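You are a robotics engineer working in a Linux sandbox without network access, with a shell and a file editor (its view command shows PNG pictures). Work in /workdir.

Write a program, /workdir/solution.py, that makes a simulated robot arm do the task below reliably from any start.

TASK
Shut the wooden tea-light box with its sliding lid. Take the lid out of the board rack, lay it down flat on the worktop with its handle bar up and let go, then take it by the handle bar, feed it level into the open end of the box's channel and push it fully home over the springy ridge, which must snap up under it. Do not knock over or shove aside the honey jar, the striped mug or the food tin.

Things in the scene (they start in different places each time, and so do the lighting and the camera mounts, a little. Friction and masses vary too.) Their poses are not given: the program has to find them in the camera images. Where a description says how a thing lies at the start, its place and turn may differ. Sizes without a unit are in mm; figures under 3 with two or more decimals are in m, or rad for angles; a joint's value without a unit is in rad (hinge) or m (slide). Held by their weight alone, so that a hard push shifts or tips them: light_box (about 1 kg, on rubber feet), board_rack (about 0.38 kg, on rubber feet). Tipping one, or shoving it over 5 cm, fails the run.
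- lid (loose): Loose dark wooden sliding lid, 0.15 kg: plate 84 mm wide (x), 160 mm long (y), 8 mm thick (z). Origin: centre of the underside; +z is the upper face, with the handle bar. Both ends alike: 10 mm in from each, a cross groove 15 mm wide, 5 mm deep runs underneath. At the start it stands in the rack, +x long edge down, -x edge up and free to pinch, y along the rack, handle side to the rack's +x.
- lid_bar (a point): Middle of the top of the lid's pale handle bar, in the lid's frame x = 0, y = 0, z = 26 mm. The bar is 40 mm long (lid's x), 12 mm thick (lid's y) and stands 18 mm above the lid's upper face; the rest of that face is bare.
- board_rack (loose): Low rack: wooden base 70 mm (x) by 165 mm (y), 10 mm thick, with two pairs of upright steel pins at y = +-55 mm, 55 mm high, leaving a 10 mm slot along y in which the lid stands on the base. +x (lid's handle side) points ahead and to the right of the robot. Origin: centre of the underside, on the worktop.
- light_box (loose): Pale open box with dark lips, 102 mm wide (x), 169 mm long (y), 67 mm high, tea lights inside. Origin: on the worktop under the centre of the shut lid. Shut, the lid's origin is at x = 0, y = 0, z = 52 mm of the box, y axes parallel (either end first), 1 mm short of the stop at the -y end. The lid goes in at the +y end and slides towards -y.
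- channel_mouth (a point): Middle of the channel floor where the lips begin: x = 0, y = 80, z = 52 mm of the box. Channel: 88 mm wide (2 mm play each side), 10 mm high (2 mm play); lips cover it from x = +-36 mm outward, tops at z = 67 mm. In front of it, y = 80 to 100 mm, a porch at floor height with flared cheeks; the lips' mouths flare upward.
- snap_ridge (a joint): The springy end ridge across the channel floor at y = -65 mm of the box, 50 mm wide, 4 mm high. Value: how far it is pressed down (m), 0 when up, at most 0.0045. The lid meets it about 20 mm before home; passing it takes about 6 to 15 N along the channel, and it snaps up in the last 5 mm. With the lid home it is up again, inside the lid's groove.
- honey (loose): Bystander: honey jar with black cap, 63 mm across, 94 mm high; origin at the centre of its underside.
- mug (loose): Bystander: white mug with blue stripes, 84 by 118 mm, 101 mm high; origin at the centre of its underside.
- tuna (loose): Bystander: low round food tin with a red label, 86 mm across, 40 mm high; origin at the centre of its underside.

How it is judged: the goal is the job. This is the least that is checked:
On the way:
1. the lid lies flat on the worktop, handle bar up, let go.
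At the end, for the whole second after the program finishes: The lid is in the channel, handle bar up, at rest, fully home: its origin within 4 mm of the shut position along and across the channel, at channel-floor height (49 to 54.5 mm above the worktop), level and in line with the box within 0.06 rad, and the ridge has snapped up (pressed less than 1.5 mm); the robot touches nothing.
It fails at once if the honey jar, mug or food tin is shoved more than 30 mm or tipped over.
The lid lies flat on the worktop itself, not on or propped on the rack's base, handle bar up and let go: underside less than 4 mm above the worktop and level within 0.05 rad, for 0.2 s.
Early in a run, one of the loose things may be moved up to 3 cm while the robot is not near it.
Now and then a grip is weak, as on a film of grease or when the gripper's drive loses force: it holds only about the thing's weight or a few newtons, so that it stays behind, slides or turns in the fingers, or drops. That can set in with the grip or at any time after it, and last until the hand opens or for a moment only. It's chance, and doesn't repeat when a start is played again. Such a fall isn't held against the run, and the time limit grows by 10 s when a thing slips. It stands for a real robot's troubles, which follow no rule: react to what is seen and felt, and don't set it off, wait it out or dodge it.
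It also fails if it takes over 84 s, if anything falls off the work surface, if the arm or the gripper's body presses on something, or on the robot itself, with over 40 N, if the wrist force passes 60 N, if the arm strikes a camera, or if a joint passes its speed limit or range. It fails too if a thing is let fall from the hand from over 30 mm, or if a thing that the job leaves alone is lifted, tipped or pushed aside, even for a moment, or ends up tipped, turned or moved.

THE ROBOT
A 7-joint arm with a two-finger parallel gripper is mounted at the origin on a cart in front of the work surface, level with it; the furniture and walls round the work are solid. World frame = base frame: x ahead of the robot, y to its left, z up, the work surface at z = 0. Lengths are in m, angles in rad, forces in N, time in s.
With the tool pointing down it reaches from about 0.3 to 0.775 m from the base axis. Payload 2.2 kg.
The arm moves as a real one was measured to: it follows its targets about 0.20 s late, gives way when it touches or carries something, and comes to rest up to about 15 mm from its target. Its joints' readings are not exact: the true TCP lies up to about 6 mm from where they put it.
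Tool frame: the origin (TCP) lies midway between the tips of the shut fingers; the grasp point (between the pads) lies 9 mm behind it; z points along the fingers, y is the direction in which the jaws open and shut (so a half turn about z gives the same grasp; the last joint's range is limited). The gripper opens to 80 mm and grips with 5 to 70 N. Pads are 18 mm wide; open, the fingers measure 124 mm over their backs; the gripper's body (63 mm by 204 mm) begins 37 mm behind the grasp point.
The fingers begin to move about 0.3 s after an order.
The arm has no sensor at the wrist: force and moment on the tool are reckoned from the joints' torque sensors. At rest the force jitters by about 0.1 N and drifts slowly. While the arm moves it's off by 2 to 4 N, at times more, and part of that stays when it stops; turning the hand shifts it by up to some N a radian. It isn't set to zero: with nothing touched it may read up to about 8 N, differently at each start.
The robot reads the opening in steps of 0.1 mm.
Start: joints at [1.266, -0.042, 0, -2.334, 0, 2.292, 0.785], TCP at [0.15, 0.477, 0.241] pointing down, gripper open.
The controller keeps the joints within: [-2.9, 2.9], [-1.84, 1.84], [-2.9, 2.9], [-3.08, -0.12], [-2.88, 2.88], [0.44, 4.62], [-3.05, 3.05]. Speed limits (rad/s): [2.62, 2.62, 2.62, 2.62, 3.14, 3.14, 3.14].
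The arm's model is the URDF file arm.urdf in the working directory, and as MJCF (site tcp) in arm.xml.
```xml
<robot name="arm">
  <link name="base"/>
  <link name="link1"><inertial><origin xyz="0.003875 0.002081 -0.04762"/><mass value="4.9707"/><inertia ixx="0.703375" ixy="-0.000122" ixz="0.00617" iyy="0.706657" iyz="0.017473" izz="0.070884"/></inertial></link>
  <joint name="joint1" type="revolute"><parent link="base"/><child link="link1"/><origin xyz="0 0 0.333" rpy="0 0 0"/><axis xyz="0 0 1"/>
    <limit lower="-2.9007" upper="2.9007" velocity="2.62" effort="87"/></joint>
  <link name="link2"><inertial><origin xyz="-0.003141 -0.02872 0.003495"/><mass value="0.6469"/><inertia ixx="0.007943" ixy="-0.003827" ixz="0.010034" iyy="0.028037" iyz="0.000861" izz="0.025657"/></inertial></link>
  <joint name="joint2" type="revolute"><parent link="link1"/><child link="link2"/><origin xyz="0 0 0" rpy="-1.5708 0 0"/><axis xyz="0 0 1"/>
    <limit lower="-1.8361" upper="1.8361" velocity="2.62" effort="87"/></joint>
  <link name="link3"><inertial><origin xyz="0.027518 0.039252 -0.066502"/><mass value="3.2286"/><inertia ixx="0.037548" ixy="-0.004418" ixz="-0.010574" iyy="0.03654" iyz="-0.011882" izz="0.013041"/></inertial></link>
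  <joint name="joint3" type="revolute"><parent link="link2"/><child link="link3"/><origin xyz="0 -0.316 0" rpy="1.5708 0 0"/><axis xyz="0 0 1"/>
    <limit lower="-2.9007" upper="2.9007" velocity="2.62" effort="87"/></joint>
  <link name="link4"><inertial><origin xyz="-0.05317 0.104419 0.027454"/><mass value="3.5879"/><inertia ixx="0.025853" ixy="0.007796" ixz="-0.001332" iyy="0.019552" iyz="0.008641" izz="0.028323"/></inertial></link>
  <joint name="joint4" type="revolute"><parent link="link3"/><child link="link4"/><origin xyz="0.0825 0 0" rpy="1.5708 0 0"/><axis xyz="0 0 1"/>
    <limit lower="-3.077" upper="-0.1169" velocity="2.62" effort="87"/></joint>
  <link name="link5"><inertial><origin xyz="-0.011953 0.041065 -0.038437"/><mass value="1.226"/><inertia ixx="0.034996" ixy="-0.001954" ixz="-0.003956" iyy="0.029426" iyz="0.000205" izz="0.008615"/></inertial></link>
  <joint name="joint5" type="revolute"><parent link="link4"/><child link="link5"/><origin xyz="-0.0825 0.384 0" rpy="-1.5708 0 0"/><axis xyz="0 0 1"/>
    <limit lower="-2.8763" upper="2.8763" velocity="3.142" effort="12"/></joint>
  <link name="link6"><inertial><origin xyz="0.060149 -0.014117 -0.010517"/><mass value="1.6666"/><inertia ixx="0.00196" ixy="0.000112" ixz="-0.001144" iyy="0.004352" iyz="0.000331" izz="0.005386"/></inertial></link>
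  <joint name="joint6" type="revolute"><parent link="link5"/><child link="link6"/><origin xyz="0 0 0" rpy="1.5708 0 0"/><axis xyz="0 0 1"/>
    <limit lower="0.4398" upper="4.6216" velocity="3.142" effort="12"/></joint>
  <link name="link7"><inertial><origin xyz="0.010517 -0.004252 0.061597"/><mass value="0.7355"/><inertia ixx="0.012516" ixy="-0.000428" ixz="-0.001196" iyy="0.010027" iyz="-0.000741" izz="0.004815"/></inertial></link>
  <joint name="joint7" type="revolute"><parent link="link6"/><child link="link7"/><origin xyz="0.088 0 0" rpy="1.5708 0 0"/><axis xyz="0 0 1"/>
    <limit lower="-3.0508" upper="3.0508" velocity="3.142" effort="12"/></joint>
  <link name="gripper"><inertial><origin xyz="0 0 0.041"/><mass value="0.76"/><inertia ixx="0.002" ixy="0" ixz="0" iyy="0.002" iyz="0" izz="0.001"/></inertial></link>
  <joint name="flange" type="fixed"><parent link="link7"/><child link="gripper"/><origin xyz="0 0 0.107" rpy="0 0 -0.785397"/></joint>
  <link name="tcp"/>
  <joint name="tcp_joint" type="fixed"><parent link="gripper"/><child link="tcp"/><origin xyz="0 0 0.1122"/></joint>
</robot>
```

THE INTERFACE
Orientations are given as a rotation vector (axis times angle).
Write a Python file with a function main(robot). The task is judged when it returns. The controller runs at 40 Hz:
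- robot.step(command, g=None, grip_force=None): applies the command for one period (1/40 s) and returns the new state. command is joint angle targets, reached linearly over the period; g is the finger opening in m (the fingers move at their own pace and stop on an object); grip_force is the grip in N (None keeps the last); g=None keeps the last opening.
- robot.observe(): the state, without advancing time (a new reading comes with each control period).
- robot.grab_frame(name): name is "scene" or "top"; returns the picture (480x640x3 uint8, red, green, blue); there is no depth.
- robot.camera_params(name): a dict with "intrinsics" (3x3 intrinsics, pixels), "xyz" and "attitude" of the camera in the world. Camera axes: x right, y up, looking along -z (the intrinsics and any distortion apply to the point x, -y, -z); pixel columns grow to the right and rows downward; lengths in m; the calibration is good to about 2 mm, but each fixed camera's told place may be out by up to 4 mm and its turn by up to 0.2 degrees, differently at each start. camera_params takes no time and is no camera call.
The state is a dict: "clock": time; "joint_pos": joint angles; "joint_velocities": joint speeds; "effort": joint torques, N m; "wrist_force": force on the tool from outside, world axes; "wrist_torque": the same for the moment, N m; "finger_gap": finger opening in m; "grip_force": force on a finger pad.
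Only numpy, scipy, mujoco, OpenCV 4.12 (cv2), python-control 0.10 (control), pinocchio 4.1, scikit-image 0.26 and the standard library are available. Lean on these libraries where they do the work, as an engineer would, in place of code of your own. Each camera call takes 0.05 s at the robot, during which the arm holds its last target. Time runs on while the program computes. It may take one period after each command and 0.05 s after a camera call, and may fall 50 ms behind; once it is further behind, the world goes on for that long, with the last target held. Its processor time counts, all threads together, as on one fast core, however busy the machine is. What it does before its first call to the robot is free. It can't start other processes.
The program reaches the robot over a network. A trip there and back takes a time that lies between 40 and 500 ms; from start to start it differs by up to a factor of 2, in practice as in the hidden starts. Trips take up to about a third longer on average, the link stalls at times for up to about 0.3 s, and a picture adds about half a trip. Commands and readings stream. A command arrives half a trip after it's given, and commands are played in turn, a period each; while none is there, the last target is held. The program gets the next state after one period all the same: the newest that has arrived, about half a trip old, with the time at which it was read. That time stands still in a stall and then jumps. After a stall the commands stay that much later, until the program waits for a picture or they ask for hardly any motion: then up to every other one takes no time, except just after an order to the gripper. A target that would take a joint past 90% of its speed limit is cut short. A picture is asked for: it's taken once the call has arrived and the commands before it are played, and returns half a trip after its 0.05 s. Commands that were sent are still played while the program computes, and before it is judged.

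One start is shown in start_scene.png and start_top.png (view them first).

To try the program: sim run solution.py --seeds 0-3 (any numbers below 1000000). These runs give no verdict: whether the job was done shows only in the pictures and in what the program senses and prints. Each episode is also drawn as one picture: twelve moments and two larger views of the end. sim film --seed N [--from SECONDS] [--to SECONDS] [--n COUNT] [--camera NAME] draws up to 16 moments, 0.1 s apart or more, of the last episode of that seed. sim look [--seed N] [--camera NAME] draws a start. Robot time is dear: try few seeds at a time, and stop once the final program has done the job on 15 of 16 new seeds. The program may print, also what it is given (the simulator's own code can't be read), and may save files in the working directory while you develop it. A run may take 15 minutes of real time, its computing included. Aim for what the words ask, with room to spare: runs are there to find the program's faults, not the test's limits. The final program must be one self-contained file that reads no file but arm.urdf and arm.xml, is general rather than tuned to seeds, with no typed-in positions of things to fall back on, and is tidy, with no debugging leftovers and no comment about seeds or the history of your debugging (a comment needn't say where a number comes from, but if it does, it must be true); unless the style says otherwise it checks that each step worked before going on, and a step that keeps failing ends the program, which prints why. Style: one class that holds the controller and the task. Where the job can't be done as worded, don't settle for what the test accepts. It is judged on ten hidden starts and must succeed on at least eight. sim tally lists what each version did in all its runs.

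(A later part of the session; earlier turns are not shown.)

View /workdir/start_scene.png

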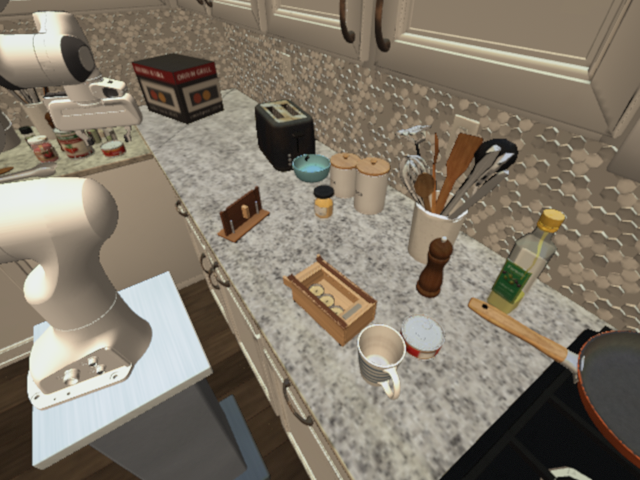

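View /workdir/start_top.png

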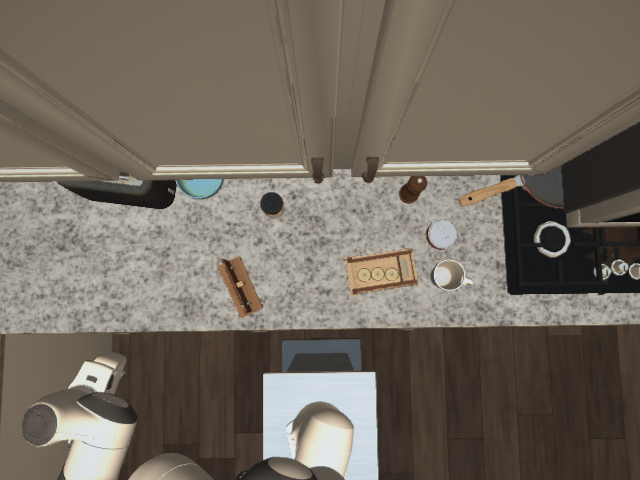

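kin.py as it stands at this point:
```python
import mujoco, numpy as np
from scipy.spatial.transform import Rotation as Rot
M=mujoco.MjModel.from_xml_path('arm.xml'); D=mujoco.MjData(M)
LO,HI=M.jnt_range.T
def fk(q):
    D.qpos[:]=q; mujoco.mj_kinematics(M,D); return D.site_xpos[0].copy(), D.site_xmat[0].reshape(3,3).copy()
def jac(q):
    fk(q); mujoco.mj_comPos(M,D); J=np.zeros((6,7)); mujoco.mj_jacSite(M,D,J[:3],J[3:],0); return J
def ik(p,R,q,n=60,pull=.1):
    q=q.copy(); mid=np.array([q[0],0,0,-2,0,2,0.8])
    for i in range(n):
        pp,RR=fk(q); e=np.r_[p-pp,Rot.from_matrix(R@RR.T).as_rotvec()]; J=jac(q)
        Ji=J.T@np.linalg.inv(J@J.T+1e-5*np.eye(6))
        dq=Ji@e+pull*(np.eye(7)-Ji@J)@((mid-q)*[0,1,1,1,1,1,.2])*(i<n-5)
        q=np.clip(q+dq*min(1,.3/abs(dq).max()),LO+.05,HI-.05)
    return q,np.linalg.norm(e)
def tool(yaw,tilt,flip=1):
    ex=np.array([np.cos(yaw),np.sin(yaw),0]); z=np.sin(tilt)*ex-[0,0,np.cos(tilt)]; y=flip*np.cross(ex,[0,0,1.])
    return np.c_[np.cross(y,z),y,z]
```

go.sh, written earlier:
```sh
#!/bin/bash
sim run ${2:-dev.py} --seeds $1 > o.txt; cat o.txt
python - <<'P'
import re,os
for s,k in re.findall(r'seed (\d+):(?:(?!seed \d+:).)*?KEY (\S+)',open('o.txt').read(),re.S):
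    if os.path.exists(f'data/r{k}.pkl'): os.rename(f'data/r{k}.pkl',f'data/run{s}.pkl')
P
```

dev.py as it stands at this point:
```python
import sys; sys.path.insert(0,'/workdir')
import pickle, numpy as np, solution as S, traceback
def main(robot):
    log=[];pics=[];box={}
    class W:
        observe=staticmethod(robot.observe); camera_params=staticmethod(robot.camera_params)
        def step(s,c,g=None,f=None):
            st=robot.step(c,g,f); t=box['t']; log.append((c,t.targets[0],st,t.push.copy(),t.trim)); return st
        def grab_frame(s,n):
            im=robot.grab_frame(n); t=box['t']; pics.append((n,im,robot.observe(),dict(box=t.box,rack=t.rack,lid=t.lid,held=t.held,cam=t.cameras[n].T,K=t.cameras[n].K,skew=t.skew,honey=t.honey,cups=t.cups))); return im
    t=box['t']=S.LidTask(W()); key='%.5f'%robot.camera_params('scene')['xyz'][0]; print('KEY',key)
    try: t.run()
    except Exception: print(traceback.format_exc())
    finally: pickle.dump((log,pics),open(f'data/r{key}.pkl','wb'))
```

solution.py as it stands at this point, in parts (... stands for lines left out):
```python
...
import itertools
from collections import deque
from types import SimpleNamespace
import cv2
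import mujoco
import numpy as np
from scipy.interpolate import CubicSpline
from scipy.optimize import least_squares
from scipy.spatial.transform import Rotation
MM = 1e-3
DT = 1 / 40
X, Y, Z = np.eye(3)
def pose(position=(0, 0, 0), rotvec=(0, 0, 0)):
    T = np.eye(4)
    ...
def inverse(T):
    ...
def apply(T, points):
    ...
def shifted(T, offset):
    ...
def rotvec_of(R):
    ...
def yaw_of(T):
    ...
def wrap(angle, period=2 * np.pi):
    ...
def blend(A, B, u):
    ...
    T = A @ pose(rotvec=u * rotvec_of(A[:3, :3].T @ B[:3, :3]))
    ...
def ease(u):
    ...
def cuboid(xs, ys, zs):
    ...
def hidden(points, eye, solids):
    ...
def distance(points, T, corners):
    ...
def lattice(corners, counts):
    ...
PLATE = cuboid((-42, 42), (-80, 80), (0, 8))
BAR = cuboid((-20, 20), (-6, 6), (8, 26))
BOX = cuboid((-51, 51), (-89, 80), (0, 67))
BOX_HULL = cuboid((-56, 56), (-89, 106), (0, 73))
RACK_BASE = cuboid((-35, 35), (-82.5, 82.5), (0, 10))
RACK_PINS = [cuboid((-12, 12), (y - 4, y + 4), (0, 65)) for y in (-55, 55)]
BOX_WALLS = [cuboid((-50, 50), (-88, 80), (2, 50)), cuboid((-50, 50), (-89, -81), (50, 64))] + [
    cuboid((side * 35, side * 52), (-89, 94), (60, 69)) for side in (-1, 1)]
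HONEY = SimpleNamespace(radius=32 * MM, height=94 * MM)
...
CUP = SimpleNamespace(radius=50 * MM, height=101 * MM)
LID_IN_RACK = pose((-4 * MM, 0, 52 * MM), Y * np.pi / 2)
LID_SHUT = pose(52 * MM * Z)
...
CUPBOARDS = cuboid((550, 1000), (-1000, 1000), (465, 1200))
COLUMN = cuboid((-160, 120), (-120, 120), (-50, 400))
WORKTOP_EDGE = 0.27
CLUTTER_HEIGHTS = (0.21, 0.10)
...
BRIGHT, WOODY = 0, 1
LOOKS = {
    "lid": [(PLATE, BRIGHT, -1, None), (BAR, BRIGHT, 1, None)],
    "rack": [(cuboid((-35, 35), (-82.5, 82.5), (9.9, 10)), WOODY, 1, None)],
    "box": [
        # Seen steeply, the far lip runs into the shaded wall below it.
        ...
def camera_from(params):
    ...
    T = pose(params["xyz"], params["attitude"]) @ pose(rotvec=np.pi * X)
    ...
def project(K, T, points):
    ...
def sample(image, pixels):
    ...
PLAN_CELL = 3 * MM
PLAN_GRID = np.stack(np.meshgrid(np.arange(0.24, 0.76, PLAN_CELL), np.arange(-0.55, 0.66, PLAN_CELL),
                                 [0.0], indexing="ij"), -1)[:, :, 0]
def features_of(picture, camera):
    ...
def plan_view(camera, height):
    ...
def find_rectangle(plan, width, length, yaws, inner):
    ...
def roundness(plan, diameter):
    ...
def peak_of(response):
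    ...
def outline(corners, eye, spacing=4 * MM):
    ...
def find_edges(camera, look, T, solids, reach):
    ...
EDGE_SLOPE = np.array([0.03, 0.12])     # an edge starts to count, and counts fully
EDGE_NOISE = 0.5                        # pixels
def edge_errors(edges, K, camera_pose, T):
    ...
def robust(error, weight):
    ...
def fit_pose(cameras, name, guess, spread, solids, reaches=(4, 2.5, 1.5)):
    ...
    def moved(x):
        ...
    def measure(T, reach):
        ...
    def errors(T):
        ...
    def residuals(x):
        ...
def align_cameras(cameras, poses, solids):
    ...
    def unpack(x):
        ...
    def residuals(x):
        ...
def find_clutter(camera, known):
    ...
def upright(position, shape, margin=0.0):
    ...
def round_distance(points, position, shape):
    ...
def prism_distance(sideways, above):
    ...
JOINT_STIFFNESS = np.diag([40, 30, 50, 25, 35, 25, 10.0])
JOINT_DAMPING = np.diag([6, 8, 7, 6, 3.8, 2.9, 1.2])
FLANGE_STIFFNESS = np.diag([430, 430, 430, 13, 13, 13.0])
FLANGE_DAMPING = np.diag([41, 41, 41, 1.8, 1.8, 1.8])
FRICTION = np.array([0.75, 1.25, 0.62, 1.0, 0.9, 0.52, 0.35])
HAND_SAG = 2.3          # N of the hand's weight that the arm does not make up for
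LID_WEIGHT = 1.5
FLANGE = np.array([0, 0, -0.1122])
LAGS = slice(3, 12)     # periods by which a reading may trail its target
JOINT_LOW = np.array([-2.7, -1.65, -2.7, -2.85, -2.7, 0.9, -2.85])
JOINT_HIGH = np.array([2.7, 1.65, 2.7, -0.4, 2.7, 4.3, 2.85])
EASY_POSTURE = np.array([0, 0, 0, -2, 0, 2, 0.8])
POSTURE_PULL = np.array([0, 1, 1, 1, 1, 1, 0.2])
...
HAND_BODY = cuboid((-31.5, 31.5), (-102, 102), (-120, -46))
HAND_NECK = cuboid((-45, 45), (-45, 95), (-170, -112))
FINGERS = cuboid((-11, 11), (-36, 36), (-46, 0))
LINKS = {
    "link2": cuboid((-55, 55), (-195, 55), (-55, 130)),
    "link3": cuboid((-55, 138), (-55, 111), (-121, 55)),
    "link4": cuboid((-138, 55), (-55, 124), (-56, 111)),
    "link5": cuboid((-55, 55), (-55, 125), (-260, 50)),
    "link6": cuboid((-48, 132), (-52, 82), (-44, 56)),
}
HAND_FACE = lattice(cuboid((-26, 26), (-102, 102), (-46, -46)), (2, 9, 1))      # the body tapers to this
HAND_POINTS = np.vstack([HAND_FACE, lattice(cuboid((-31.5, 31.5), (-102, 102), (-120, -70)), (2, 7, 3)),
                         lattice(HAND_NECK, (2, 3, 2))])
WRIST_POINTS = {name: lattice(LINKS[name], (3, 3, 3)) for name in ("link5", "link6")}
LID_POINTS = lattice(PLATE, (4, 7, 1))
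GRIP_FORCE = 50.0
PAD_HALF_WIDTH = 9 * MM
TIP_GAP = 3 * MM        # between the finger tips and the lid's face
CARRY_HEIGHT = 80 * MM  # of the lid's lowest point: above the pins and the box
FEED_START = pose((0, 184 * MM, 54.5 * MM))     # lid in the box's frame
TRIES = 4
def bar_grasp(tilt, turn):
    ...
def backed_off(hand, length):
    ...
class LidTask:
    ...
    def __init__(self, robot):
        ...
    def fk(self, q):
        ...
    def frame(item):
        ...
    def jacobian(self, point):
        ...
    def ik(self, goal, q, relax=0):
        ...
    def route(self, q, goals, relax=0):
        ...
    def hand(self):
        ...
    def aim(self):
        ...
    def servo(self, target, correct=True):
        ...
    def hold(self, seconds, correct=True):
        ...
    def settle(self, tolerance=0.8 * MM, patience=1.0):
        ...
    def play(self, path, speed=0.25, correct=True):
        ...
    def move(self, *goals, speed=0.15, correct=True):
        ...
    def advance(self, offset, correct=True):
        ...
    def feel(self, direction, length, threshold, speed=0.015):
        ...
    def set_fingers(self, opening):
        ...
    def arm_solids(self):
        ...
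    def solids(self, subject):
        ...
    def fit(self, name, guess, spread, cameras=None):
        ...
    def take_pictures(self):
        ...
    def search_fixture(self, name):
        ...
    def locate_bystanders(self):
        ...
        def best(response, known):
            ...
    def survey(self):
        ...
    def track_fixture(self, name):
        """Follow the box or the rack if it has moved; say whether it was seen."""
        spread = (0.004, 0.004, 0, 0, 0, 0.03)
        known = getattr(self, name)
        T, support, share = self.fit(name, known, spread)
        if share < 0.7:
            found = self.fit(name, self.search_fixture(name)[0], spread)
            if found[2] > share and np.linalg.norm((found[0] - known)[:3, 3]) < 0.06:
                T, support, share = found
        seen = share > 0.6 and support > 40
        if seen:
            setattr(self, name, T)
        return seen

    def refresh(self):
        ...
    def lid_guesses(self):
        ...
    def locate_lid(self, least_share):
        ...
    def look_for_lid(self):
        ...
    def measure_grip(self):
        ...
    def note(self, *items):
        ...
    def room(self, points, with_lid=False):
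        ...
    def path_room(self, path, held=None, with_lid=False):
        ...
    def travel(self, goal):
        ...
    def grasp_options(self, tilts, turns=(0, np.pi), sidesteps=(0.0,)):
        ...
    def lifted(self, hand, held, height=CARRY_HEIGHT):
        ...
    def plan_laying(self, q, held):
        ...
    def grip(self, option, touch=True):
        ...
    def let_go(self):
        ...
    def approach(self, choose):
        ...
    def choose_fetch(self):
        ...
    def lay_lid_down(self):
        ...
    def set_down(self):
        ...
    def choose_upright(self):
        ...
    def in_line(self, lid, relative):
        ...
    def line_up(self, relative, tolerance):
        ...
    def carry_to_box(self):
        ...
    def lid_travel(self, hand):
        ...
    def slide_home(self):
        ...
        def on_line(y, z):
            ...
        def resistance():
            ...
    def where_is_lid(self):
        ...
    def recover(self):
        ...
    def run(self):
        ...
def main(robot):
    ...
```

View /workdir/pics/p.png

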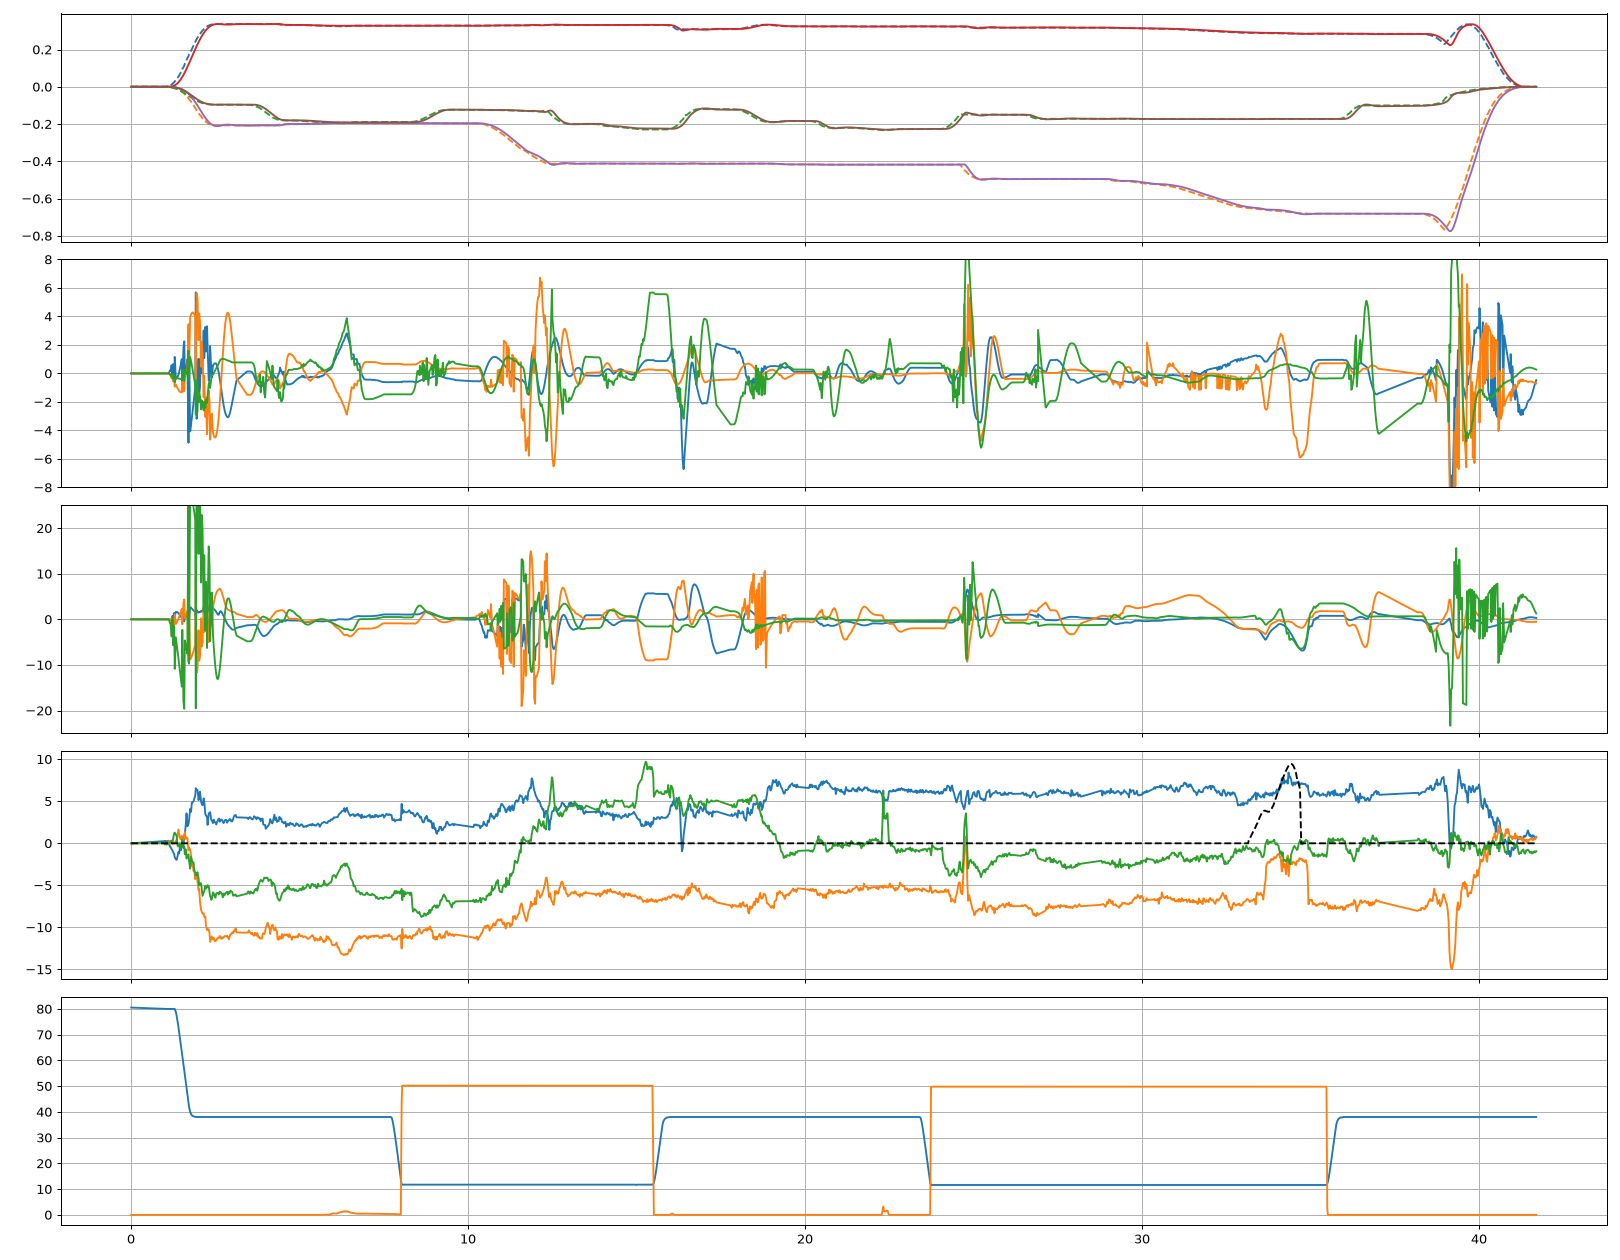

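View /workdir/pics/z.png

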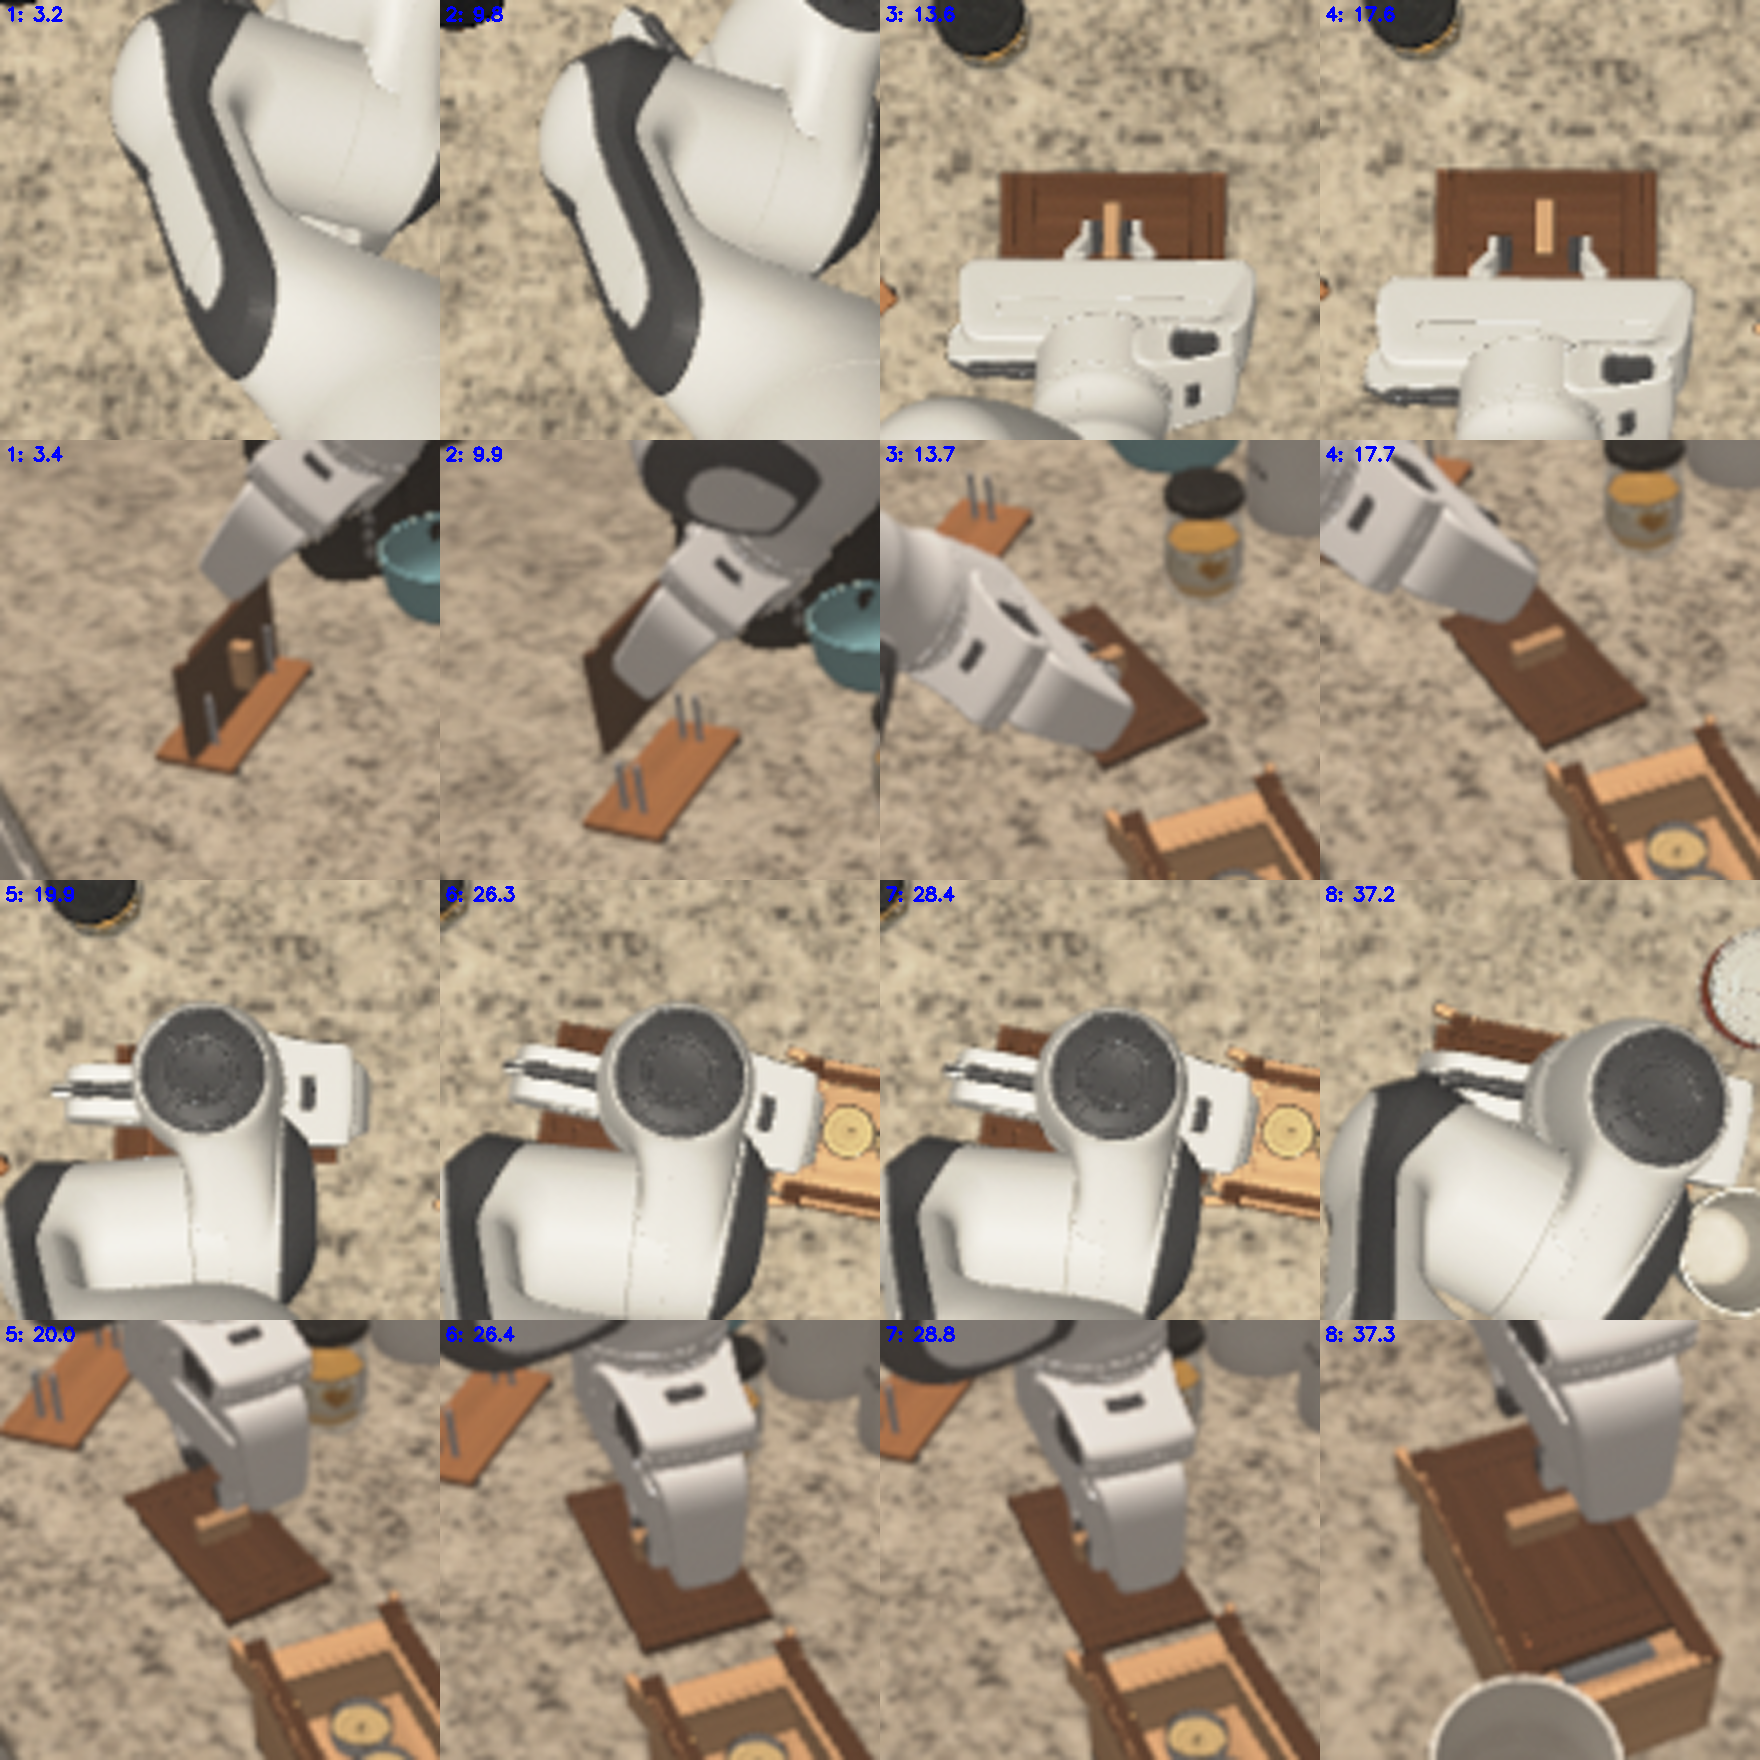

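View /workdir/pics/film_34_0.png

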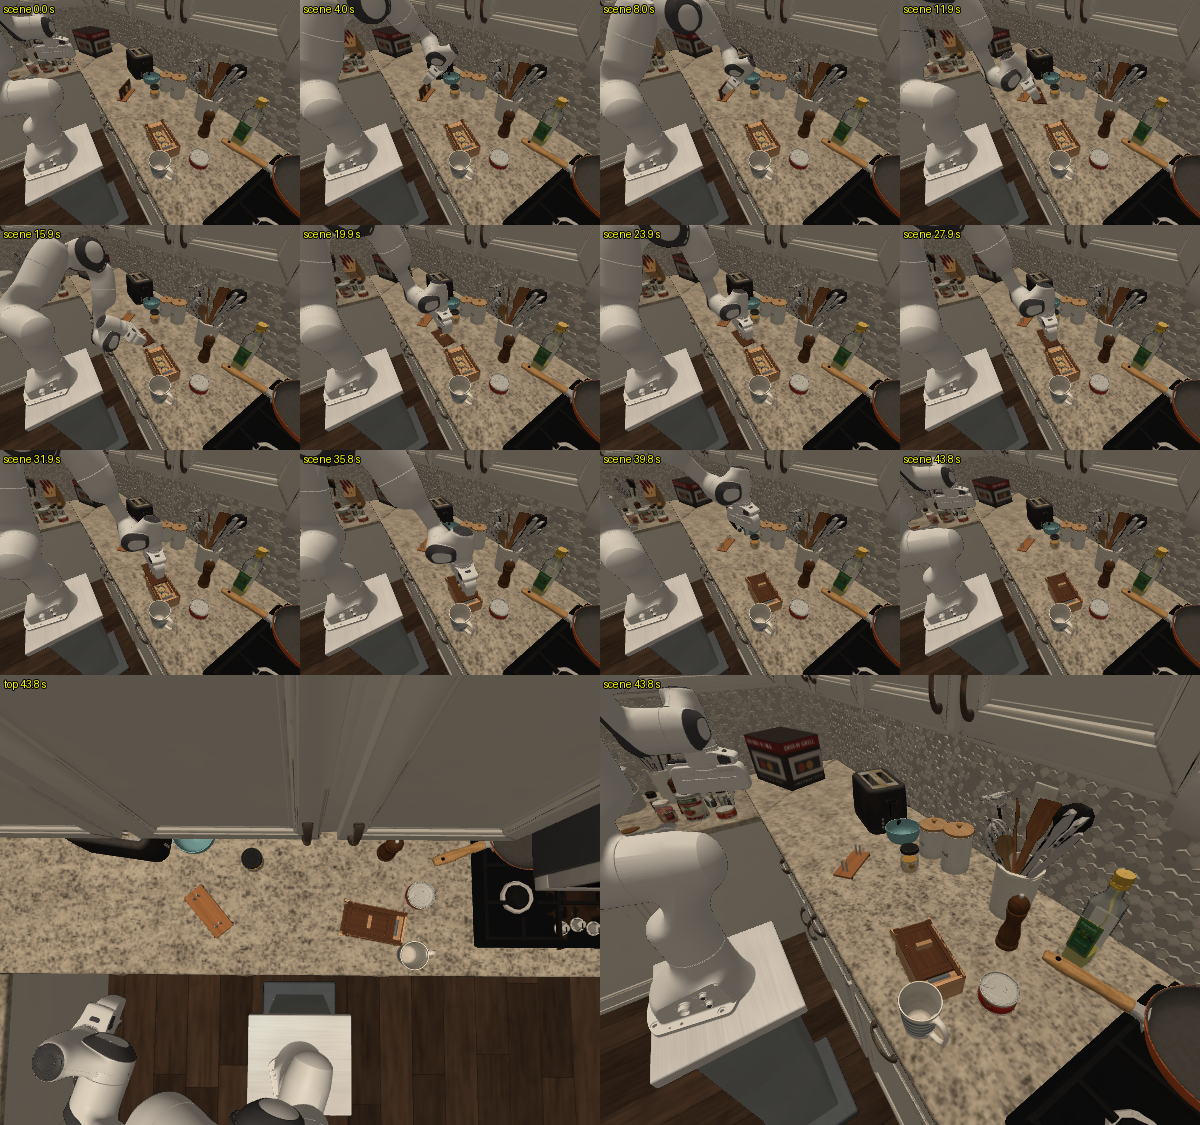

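```bash
cd /workdir; cat > pp.py <<'E'
import sys,pickle; from solution import *; import kin
np.set_printoptions(precision=1,suppress=True,linewidth=170)
log,pics=pickle.load(open(f'data/run{sys.argv[1]}.pkl','rb')); t0,t1=map(float,sys.argv[2:4])
i=[p[3] for p in pics if p[2]['clock']>t1][0]; B=[p[3] for p in pics if p[2]['clock']<t0][-1]['box']; H=[p[3] for p in pics if p[2]['clock']<t0][-1]['held']
L=[l for l in log if t0<l[2]['clock']<t1]; F0=np.mean([l[2]['wrist_force'] for l in L[:5]],0); M0=np.mean([l[2]['wrist_torque'] for l in L[:5]],0)
def T(q):
    p,R=kin.fk(q); A=np.eye(4); A[:3,:3]=R; A[:3,3]=p; return inverse(B)@A@H
for l in L[::int(sys.argv[4]) if len(sys.argv)>4 else 2]:
    s=l[2]; a=T(s['joint_pos']); print('%.2f'%s['clock'],a[:3,3]*1e3,T(l[1])[:3,3]*1e3,'rot',np.array([a[2,1],-a[2,0],wrap(yaw_of(a),np.pi)])*1e3,'F',(s['wrist_force']-F0)@B[:3,:3],'M',(s['wrist_torque']-M0)@B[:3,:3]*100,l[3]@B[:3,:3],round(s['finger_gap']*1e3,1),round(s['grip_force']))
E
python pp.py 0 32.6 35.2; sim film --seed 0 --from 32.8 --to 35.2 --n 12 --camera scene
```

```text
32.62 [ 0.6 55.4 53.3] [-0.3 42.5 53.6] rot [  0.2 -11.5   0.5] F [-0.2 -0.1 -0.4] M [-4.1  0.1 -0.1] [0. 0. 0.] 11.6 50
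32.67 [ 0.6 52.4 53.2] [-0.3 40.1 53.6] rot [  0.1 -11.9   0.5] F [-0.  -0.2 -0.1] M [-3.3  1.6  0.7] [0. 0. 0.] 11.6 50
32.73 [ 0.7 49.3 53.2] [-0.3 38.  53.6] rot [ -0.1 -12.4   0.5] F [-0.1  0.4  0.4] M [9.2 0.1 0.4] [0. 0. 0.] 11.6 50
32.77 [ 0.7 46.4 53.2] [-0.3 35.9 53.6] rot [ -0.2 -12.8   0.5] F [-0.3  0.1  1. ] M [5.6 5.4 1.7] [0. 0. 0.] 11.6 50
32.82 [ 0.8 44.1 53.2] [-0.3 34.1 53.6] rot [ -0.3 -13.1   0.5] F [-0.7  0.1  0.7] M [ 3.4 13.9  4. ] [0. 0. 0.] 11.6 50
32.88 [ 0.8 41.1 53.2] [-0.3 32.4 53.6] rot [ -0.5 -13.4   0.5] F [-1.3 -0.   0.6] M [ 2.4 23.9  6.4] [0. 0. 0.] 11.6 50
32.92 [ 0.8 39.2 53.2] [-0.3 30.9 53.6] rot [ -0.5 -13.5   0.5] F [-1.4 -0.1  0.7] M [ 3.3 24.4  7.1] [0. 0. 0.] 11.6 50
32.97 [ 0.9 37.2 53.2] [-0.3 29.4 53.6] rot [ -0.5 -13.7   0.5] F [-1.3 -0.1  0.7] M [ 2.8 23.5  6. ] [0. 0. 0.] 11.6 50
33.02 [ 0.9 35.4 53.2] [-0.3 28.1 53.6] rot [ -0.6 -13.7   0.6] F [-1.4  0.3  0.9] M [ 9.1 20.8  6.8] [0. 0. 0.] 11.6 50
33.07 [ 0.9 33.7 53.2] [-0.3 26.9 53.6] rot [ -0.6 -13.7   0.6] F [-1.2  0.4  1. ] M [10.8 20.8  5.8] [0. 0. 0.] 11.6 50
33.12 [ 0.9 32.  53.3] [-0.3 25.8 53.6] rot [ -0.6 -13.8   0.7] F [-1.3  0.7  1. ] M [14.3 20.4  6. ] [0. 0. 0.] 11.6 50
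33.17 [ 0.9 30.9 53.3] [-0.3 25.3 53.6] rot [ -0.6 -13.8   0.8] F [-0.8  0.6  0.9] M [15.8 16.1  5.6] [ 0.  -0.3  0. ] 11.6 50
33.23 [ 0.9 29.4 53.3] [-0.3 24.3 53.6] rot [ -0.6 -13.8   0.8] F [-0.7  0.5  0.9] M [11.8 13.   3.4] [ 0.  -0.8  0. ] 11.6 50
33.27 [ 0.9 28.2 53.3] [-0.3 23.3 53.6] rot [ -0.6 -13.8   0.9] F [-0.4  0.6  0.6] M [12.4 10.9  3.6] [ 0.  -1.2  0. ] 11.6 50
33.33 [ 1.  27.2 53.3] [-0.3 22.3 53.6] rot [ -0.6 -13.8   0.9] F [-0.3  0.9  0.8] M [17.5  6.8  2.5] [ 0.  -1.6  0. ] 11.6 50
33.38 [ 0.9 26.3 53.3] [-0.3 21.3 53.6] rot [ -0.6 -13.9   0.7] F [0.1 0.3 1. ] M [ 9.7 -2.2  1.5] [ 0.  -1.9  0. ] 11.6 50
33.42 [ 0.9 25.7 53.3] [-0.3 20.3 53.6] rot [ -0.8 -13.9   0.2] F [-0.3  1.6  1. ] M [27.2  6.3  3. ] [ 0.  -2.4  0. ] 11.6 50
33.48 [ 0.9 24.7 53.3] [-0.3 19.3 53.6] rot [ -1.  -14.1   0.4] F [-0.5  1.3  0.5] M [24.3  9.9  3.9] [ 0.  -2.9  0. ] 11.6 50
33.52 [ 1.  23.2 53.3] [-0.3 18.3 53.6] rot [ -1.4 -14.4   0.2] F [-0.7  1.5  0.5] M [25.1 13.   5.3] [ 0.  -3.4  0. ] 11.6 50
33.58 [ 1.  21.4 53.3] [-0.3 17.3 53.6] rot [ -1.9 -14.7  -0.1] F [-0.6  1.3 -0.1] M [17.9 13.7  5.2] [ 0.  -3.7  0. ] 11.6 50
33.62 [ 1.  19.4 53.4] [-0.3 16.3 53.6] rot [ -2.4 -15.   -0.7] F [-0.8  1.7  0.3] M [24.  11.5  2.8] [ 0.  -3.9  0. ] 11.6 50
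33.67 [ 1.  17.9 53.5] [-0.3 15.3 53.6] rot [ -2.7 -15.3  -1.1] F [-0.4  3.1  1.5] M [61.3 21.1  2.5] [ 0.  -3.9  0. ] 11.6 50
33.73 [ 1.1 17.  53.7] [-0.3 14.3 53.6] rot [ -2.2 -14.4  -0.8] F [-0.9  5.1  2. ] M [95.8 33.6  2.6] [ 0.  -3.8  0. ] 11.6 50
33.77 [ 1.1 16.9 53.8] [-0.3 13.3 53.6] rot [ -1.7 -13.5  -0.5] F [-0.9  5.1  1.6] M [92.7 39.4  1.3] [ 0.  -3.8  0. ] 11.6 50
33.83 [ 1.1 16.8 53.9] [-0.3 12.3 53.6] rot [ -1.2 -12.8  -0.2] F [-0.9  5.5  1.8] M [101.9  37.8   0.8] [ 0.  -3.9  0. ] 11.6 50
33.87 [ 1.1 16.7 53.9] [-0.3 11.3 53.6] rot [ -1.  -12.5   0. ] F [-1.2  5.5  1.8] M [101.7  38.9   2.1] [ 0.  -4.3  0. ] 11.6 50
33.92 [ 1.  16.4 54. ] [-0.3 10.3 53.6] rot [ -0.7 -12.3   0.5] F [-1.   5.8  2. ] M [104.2  38.    2.9] [ 0.  -4.8  0. ] 11.6 50
33.98 [ 1. 16. 54.] [-0.3  9.8 53.6] rot [ -0.4 -12.1   1.1] F [-0.8  5.7  1.4] M [109.6  37.2   3.5] [ 0.  -5.4  0. ] 11.6 50
34.02 [ 1.  15.5 54.1] [-0.3  9.3 53.6] rot [ -0.1 -11.8   1.7] F [-1.   6.1  1.4] M [117.2  38.    5.2] [ 0. -6.  0.] 11.6 50
34.08 [ 1.  15.  54.1] [-0.3  9.3 53.6] rot [  0.1 -11.7   2.3] F [-0.6  6.1  0.8] M [109.6  34.3   4. ] [ 0.  -6.6  0. ] 11.6 50
34.12 [ 1.  14.3 54.2] [-0.3  8.3 53.6] rot [  0.1 -11.8   2.3] F [-0.3  5.9  0.6] M [105.7  31.    2.5] [ 0.  -7.1  0. ] 11.6 50
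34.17 [ 0.9 13.2 54.2] [-0.3  7.8 53.6] rot [ -0.  -12.    0.8] F [0.2 5.6 0.5] M [101.3  18.7   4.8] [ 0.  -7.7  0. ] 11.6 50
34.23 [ 0.7 12.1 54.2] [-0.3  6.8 53.6] rot [ -0.2 -12.1  -0.6] F [ 0.3  5.2 -0.5] M [94.5 21.8  5.7] [ 0.  -8.2  0. ] 11.6 50
34.27 [ 0.5 11.  54.3] [-0.3  5.8 53.6] rot [ -0.4 -12.1  -2.1] F [ 0.7  4.  -0.6] M [78.7 16.3  7.4] [ 0.  -8.6  0. ] 11.6 50
34.33 [ 0.3  9.5 54.2] [-0.3  4.8 53.6] rot [ -0.9 -12.1  -2.8] F [ 0.1  6.2 -0.2] M [111.2  22.3   2.2] [ 0. -9.  0.] 11.6 50
34.38 [ 0.1  7.6 54.2] [-0.3  3.8 53.6] rot [ -1.4 -12.2  -4.4] F [ 1.1  4.9 -0.8] M [91.8 10.1 -1.4] [ 0.  -9.3  0. ] 11.6 50
34.42 [-0.   5.5 54.2] [-0.3  2.8 53.6] rot [ -1.9 -12.4  -4.2] F [0.8 5.3 0.2] M [107.8  13.6  -3. ] [ 0.  -9.4  0. ] 11.6 50
34.48 [ 0.   3.2 54.2] [-0.3  1.8 53.6] rot [ -2.5 -12.7  -4.3] F [0.  5.4 0.8] M [107.   27.3  -1.5] [ 0.  -9.3  0. ] 11.6 50
34.52 [ 0.1  0.9 54.2] [-0.3  0.8 53.6] rot [ -3.1 -13.2  -4.8] F [0.3 5.4 1.3] M [113.6  21.5  -3.1] [ 0.  -8.9  0. ] 11.6 50
34.58 [ 0.2 -1.3 54.1] [-0.3 -0.2 53.6] rot [ -3.8 -13.6  -5.4] F [0.5 5.1 1. ] M [111.9  22.7  -2. ] [ 0.  -8.3  0. ] 11.6 50
34.62 [ 0.2 -3.  54.1] [-0.3 -1.2 53.6] rot [ -4.3 -13.9  -5.9] F [0.4 5.6 0.8] M [117.2  22.3  -2.3] [ 0.  -7.5  0. ] 11.6 50
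34.67 [ 0.2 -5.2 54.1] [-0.3 -2.2 53.6] rot [ -4.9 -14.2  -6.3] F [-0.   5.8  1.8] M [126.6  27.7   0.3] [ 0.  -6.7  0. ] 11.6 50
34.73 [ 0.3 -6.6 54. ] [-0.3 -2.7 53.6] rot [ -5.2 -14.3  -6.3] F [0.2 5.7 1.5] M [122.3  24.8  -1.5] [0. 0. 0.] 11.6 50
34.77 [ 0.3 -7.5 54. ] [-0.3 -2.9 53.6] rot [ -5.3 -14.3  -6.2] F [0.2 5.5 1.5] M [118.7  23.7  -3.1] [0. 0. 0.] 11.6 50
34.83 [ 0.3 -8.3 54. ] [-0.2 -3.4 53.7] rot [ -5.2 -13.9  -5.9] F [0.2 5.4 1.8] M [118.1  23.   -4.2] [0. 0. 0.] 11.6 50
34.87 [ 0.3 -8.4 54. ] [-0.  -4.2 53.8] rot [ -4.9 -13.5  -5.5] F [0.  5.6 2. ] M [118.9  25.6  -4.6] [0. 0. 0.] 11.6 50
34.92 [ 0.3 -8.3 54. ] [ 0.1 -5.  53.9] rot [ -4.5 -13.   -4.9] F [0.3 4.1 1.9] M [91.1 23.5 -7.9] [0. 0. 0.] 11.6 50
34.98 [ 0.5 -7.4 54. ] [ 0.2 -5.5 54. ] rot [ -4.4 -13.   -3.2] F [-0.4  0.7  1.1] M [ 12.1  37.  -11.6] [0. 0. 0.] 11.6 50
35.02 [ 0.8 -6.4 54. ] [ 0.2 -5.7 54.1] rot [ -4.3 -13.   -2.3] F [-0.5  0.6  0.6] M [ 7.7 37.7 -8.7] [0. 0. 0.] 11.6 50
35.08 [ 0.9 -5.6 53.9] [ 0.2 -5.7 54.1] rot [ -4.3 -12.8  -2.4] F [-0.1  0.2  0.1] M [ 6.  16.4 -5.6] [0. 0. 0.] 11.6 50
35.12 [ 1.  -5.1 53.7] [ 0.2 -5.7 54.1] rot [ -4.4 -12.4  -2.8] F [0.2 0.3 0.1] M [ 5.3  7.  -3.7] [0. 0. 0.] 11.6 50
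35.17 [ 1.  -4.9 53.7] [ 0.2 -5.7 54.1] rot [ -4.5 -12.3  -3. ] F [0.1 0.1 0.1] M [ 3.3  8.8 -3.1] [0. 0. 0.] 11.6 50
picture: /workdir/pics/part_0_0.png
```

```bash
cd /workdir; python - <<'E'
s=open('solution.py').read()
a=s.index("        T, support, share = self.fit(name, known, spread)\n"); b=s.index("        seen = share > 0.6")
s=s[:a]+'''
        def guesses():
            yield known
            yield self.search_fixture(name)[0]
            for length, heading in itertools.product((0.01, 0.02, 0.03), (-Y, Y, X, -X)):
                yield known @ pose(length * heading)

        T, support, share = known, 0, 0
        for guess in guesses():
            found = self.fit(name, guess, spread)
            if found[2] > share and np.linalg.norm((found[0] - known)[:3, 3]) < 0.06:
                T, support, share = found
            if share > 0.72:
                break
        self.note("track", name, (inverse(known) @ T)[:2, 3] * 1e3, support, share)
'''+s[b:]
open('solution.py','w').write(s)
E
sed -e 's/S.LidTask(W())/Exp(W())/' dev.py > exp2.py; cat >> exp2.py <<'E'
from solution import *
class Exp(S.LidTask):
    def trial(self,press,y_end,z=.0525):
        fw=-self.box[:3,1]; line=lambda y,z: self.in_line(self.lid,pose((0,y,z)))@inverse(self.held)
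        self.note('TRIAL',press)
        self.hold(.3,False)
        for u in np.linspace(0,1,20): self.push=-Z*press*u; self.hold(DT,False)
        force=0.; sg=np.sign(self.lid_travel(self.hand())-y_end)
        for _ in range(200):
            y=self.lid_travel(self.hand()); lead=sg*(y-self.lid_travel(self.aim()))
            force=np.clip(force+4000*DT*np.clip(lead-3*MM,-4*MM,3*MM)*self.fresh,0,26)
            self.push=sg*force*fw-Z*press; self.advance(sg*fw*.02*DT*(lead<6*MM),False)
            if sg*(y-y_end)<0: break
        self.push=np.zeros(3); self.move(self.hand(),speed=.05,correct=False)
        self.take_pictures(); self.lid=self.hand()@self.held; self.track_fixture('box'); self.note('y',self.lid_travel(self.hand())*1e3)
    def slide_home(self):
        line=lambda y,z: self.in_line(self.lid,pose((0,y,z)))@inverse(self.held)
        self.move(line(.174,.0545),speed=.05); self.move(line(.16,.053),line(.045,.053),speed=.05,correct=False)
        for press,y in ((15,0),(15,.04),(7,0.),(15,.04),(25,0),(15,.04),(0,0)): self.trial(press,y)
        raise KeyboardInterrupt
    def run(self):
        try: super().run()
        except KeyboardInterrupt: pass
E
./go.sh 8 exp2.py | grep -v "lid guess"
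```

```text
seed 8: ran (71.56 s, 9.35 s of it while the program computed)
  peaks (forces smoothed over 0.04 s; joint_speed as a share of its limit): {'wrist_N': 8.69, 'joint_speed': 0.56}
  printed:
    0.3 lid in box [-46.723 373.046  53.506] 1.574 -1.152
    0.3 s: the lid is leaning
    0.3 spot [0.505 0.51 ] -0.478 0.017 [ 1.312  1.044 -0.493 -1.501 -0.58   2.436  2.774]
    0.3 fetch 0.035 [ 0.707  0.    -0.707] [ 0.262  0.291  0.125 -2.249  0.959  2.162  1.534]
    0.3 travel room 0.057
    3.5 track box [0.009 0.   ] 393.938 0.942
    3.5 track rack [ 0.104 -0.324] 73.719 0.996
    6.9 touch depth 4.262
    8.9 grip 11.748 50.092
    10.7 in hand [-1.728  3.441 -1.278] [-0.001  0.34   0.095] 41.0 1.0
    10.7 track box [0.012 0.004] 394.616 0.944
    10.7 track rack [-0.622  0.111] 113.229 0.976
    10.7 spot [0.505 0.51 ] -0.481 0.019 [ 1.315  1.038 -0.497 -1.514 -0.588  2.438  2.785]
    14.2 in hand [ 0.692 -9.747  1.539] [-0.444 -0.175 -0.141] 157.415 0.846
    15.8 set down [502.99  499.061   1.535] [0.003 0.003 1.   ]
    18.4 track box [-0.006  0.006] 395.548 0.946
    18.4 track rack [0.214 0.063] 229.665 0.99
    18.4 lid in box [ 58.212 539.248   1.154] 0.003 -0.591
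    18.4 s: the lid is flat
    18.4 travel room 0.045
    20.4 track box [ 0.002 -0.024] 394.3 0.943
    20.4 track rack [-0.062  0.039] 202.207 0.991
    22.6 touch depth -2.126
    24.7 grip 11.748 49.997
    29.3 in hand [-4.164 -3.324 -0.91 ] [ 0.335  0.305 -0.516] 99.669 0.914
    29.3 track box [-0.011  0.016] 395.513 0.946
    29.3 line up 3.9 [ -3.433 181.244  79.354] [ 0.365  0.231 -0.469]
    31.0 in hand [ 0.299 -0.268  0.196] [ 0.213 -0.015 -0.272] 95.094 0.906
    31.0 track box [0.022 0.017] 397.187 0.95
    31.0 line up 0.671 [  0.301 183.651  54.544] [ 0.223 -0.082 -0.24 ]
    37.1 pushed -4.864 5.257 4.819
    39.8 track box [ -1.494 -21.41 ] 158.708 0.712
    39.8 track rack [0.037 0.009] 229.317 0.988
    39.8 lid in box [ 1.948 22.925 50.414] 0.009 0.009
    39.8 s: the lid is in the channel
    39.8 travel room 0.032
    41.5 track box [0.012 0.022] 157.134 0.683
    41.5 track rack [ 0.004 -0.016] 230.367 0.993
    41.5 s: the lid is not where it was
    44.3 track box [-0.017  0.117] 168.408 0.658
    44.3 track rack [-0.002  0.022] 230.008 0.991
    44.3 travel room 0.014
    48.7 track box [ 0.032 -0.398] 292.206 0.699
    48.7 track rack [-0.001 -0.018] 229.063 0.987
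    48.7 lid in box [ 2.119 20.864 53.02 ] 0.003 0.01
    48.7 s: the lid is in the channel
    48.7 travel room 0.025
    51.8 track box [-0.025  0.318] 157.461 0.685
    51.8 track rack [-0.003 -0.022] 230.398 0.993
    51.8 s: the lid is not where it was
    54.5 track box [ 0.044 -0.01 ] 170.08 0.662
    54.5 track rack [-0.003  0.028] 229.991 0.991
    54.5 lid in box [ 2.925 24.2   48.876] 0.019 0.017
    54.5 s: the lid is in the channel
    54.5 travel room 0.025
    56.2 track box [0.025 0.006] 155.815 0.677
    56.2 track rack [ 0.001 -0.013] 230.121 0.992
    56.2 s: the lid is not where it was
    59.0 track box [-0.068  0.04 ] 168.401 0.653
    59.0 track rack [-0.     0.009] 230.217 0.992
    59.0 travel room 0.011
    64.0 track box [ 0.019 -0.358] 293.689 0.703
    64.0 track rack [-0.004 -0.02 ] 230.016 0.991
    64.0 lid in box [ 1.588 20.908 53.022] 0.014 0.009
    64.0 s: the lid is in the channel
    64.0 travel room 0.024
    67.1 track box [-0.02   0.306] 156.191 0.691
    67.1 track rack [ 0.007 -0.001] 230.263 0.993
    67.1 s: the lid is not where it was
    69.9 track box [0.    0.028] 166.319 0.657
    69.9 track rack [-0.007  0.023] 230.302 0.993
    69.9 lid in box [ 3.033 24.318 48.697] 0.026 0.026
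    69.9 s: the lid is in the channel
    Giving up: the lid is still in the channel after 4 tries
seed 8 drawn, picture: /workdir/pics/film_35_8.png
1 run
```

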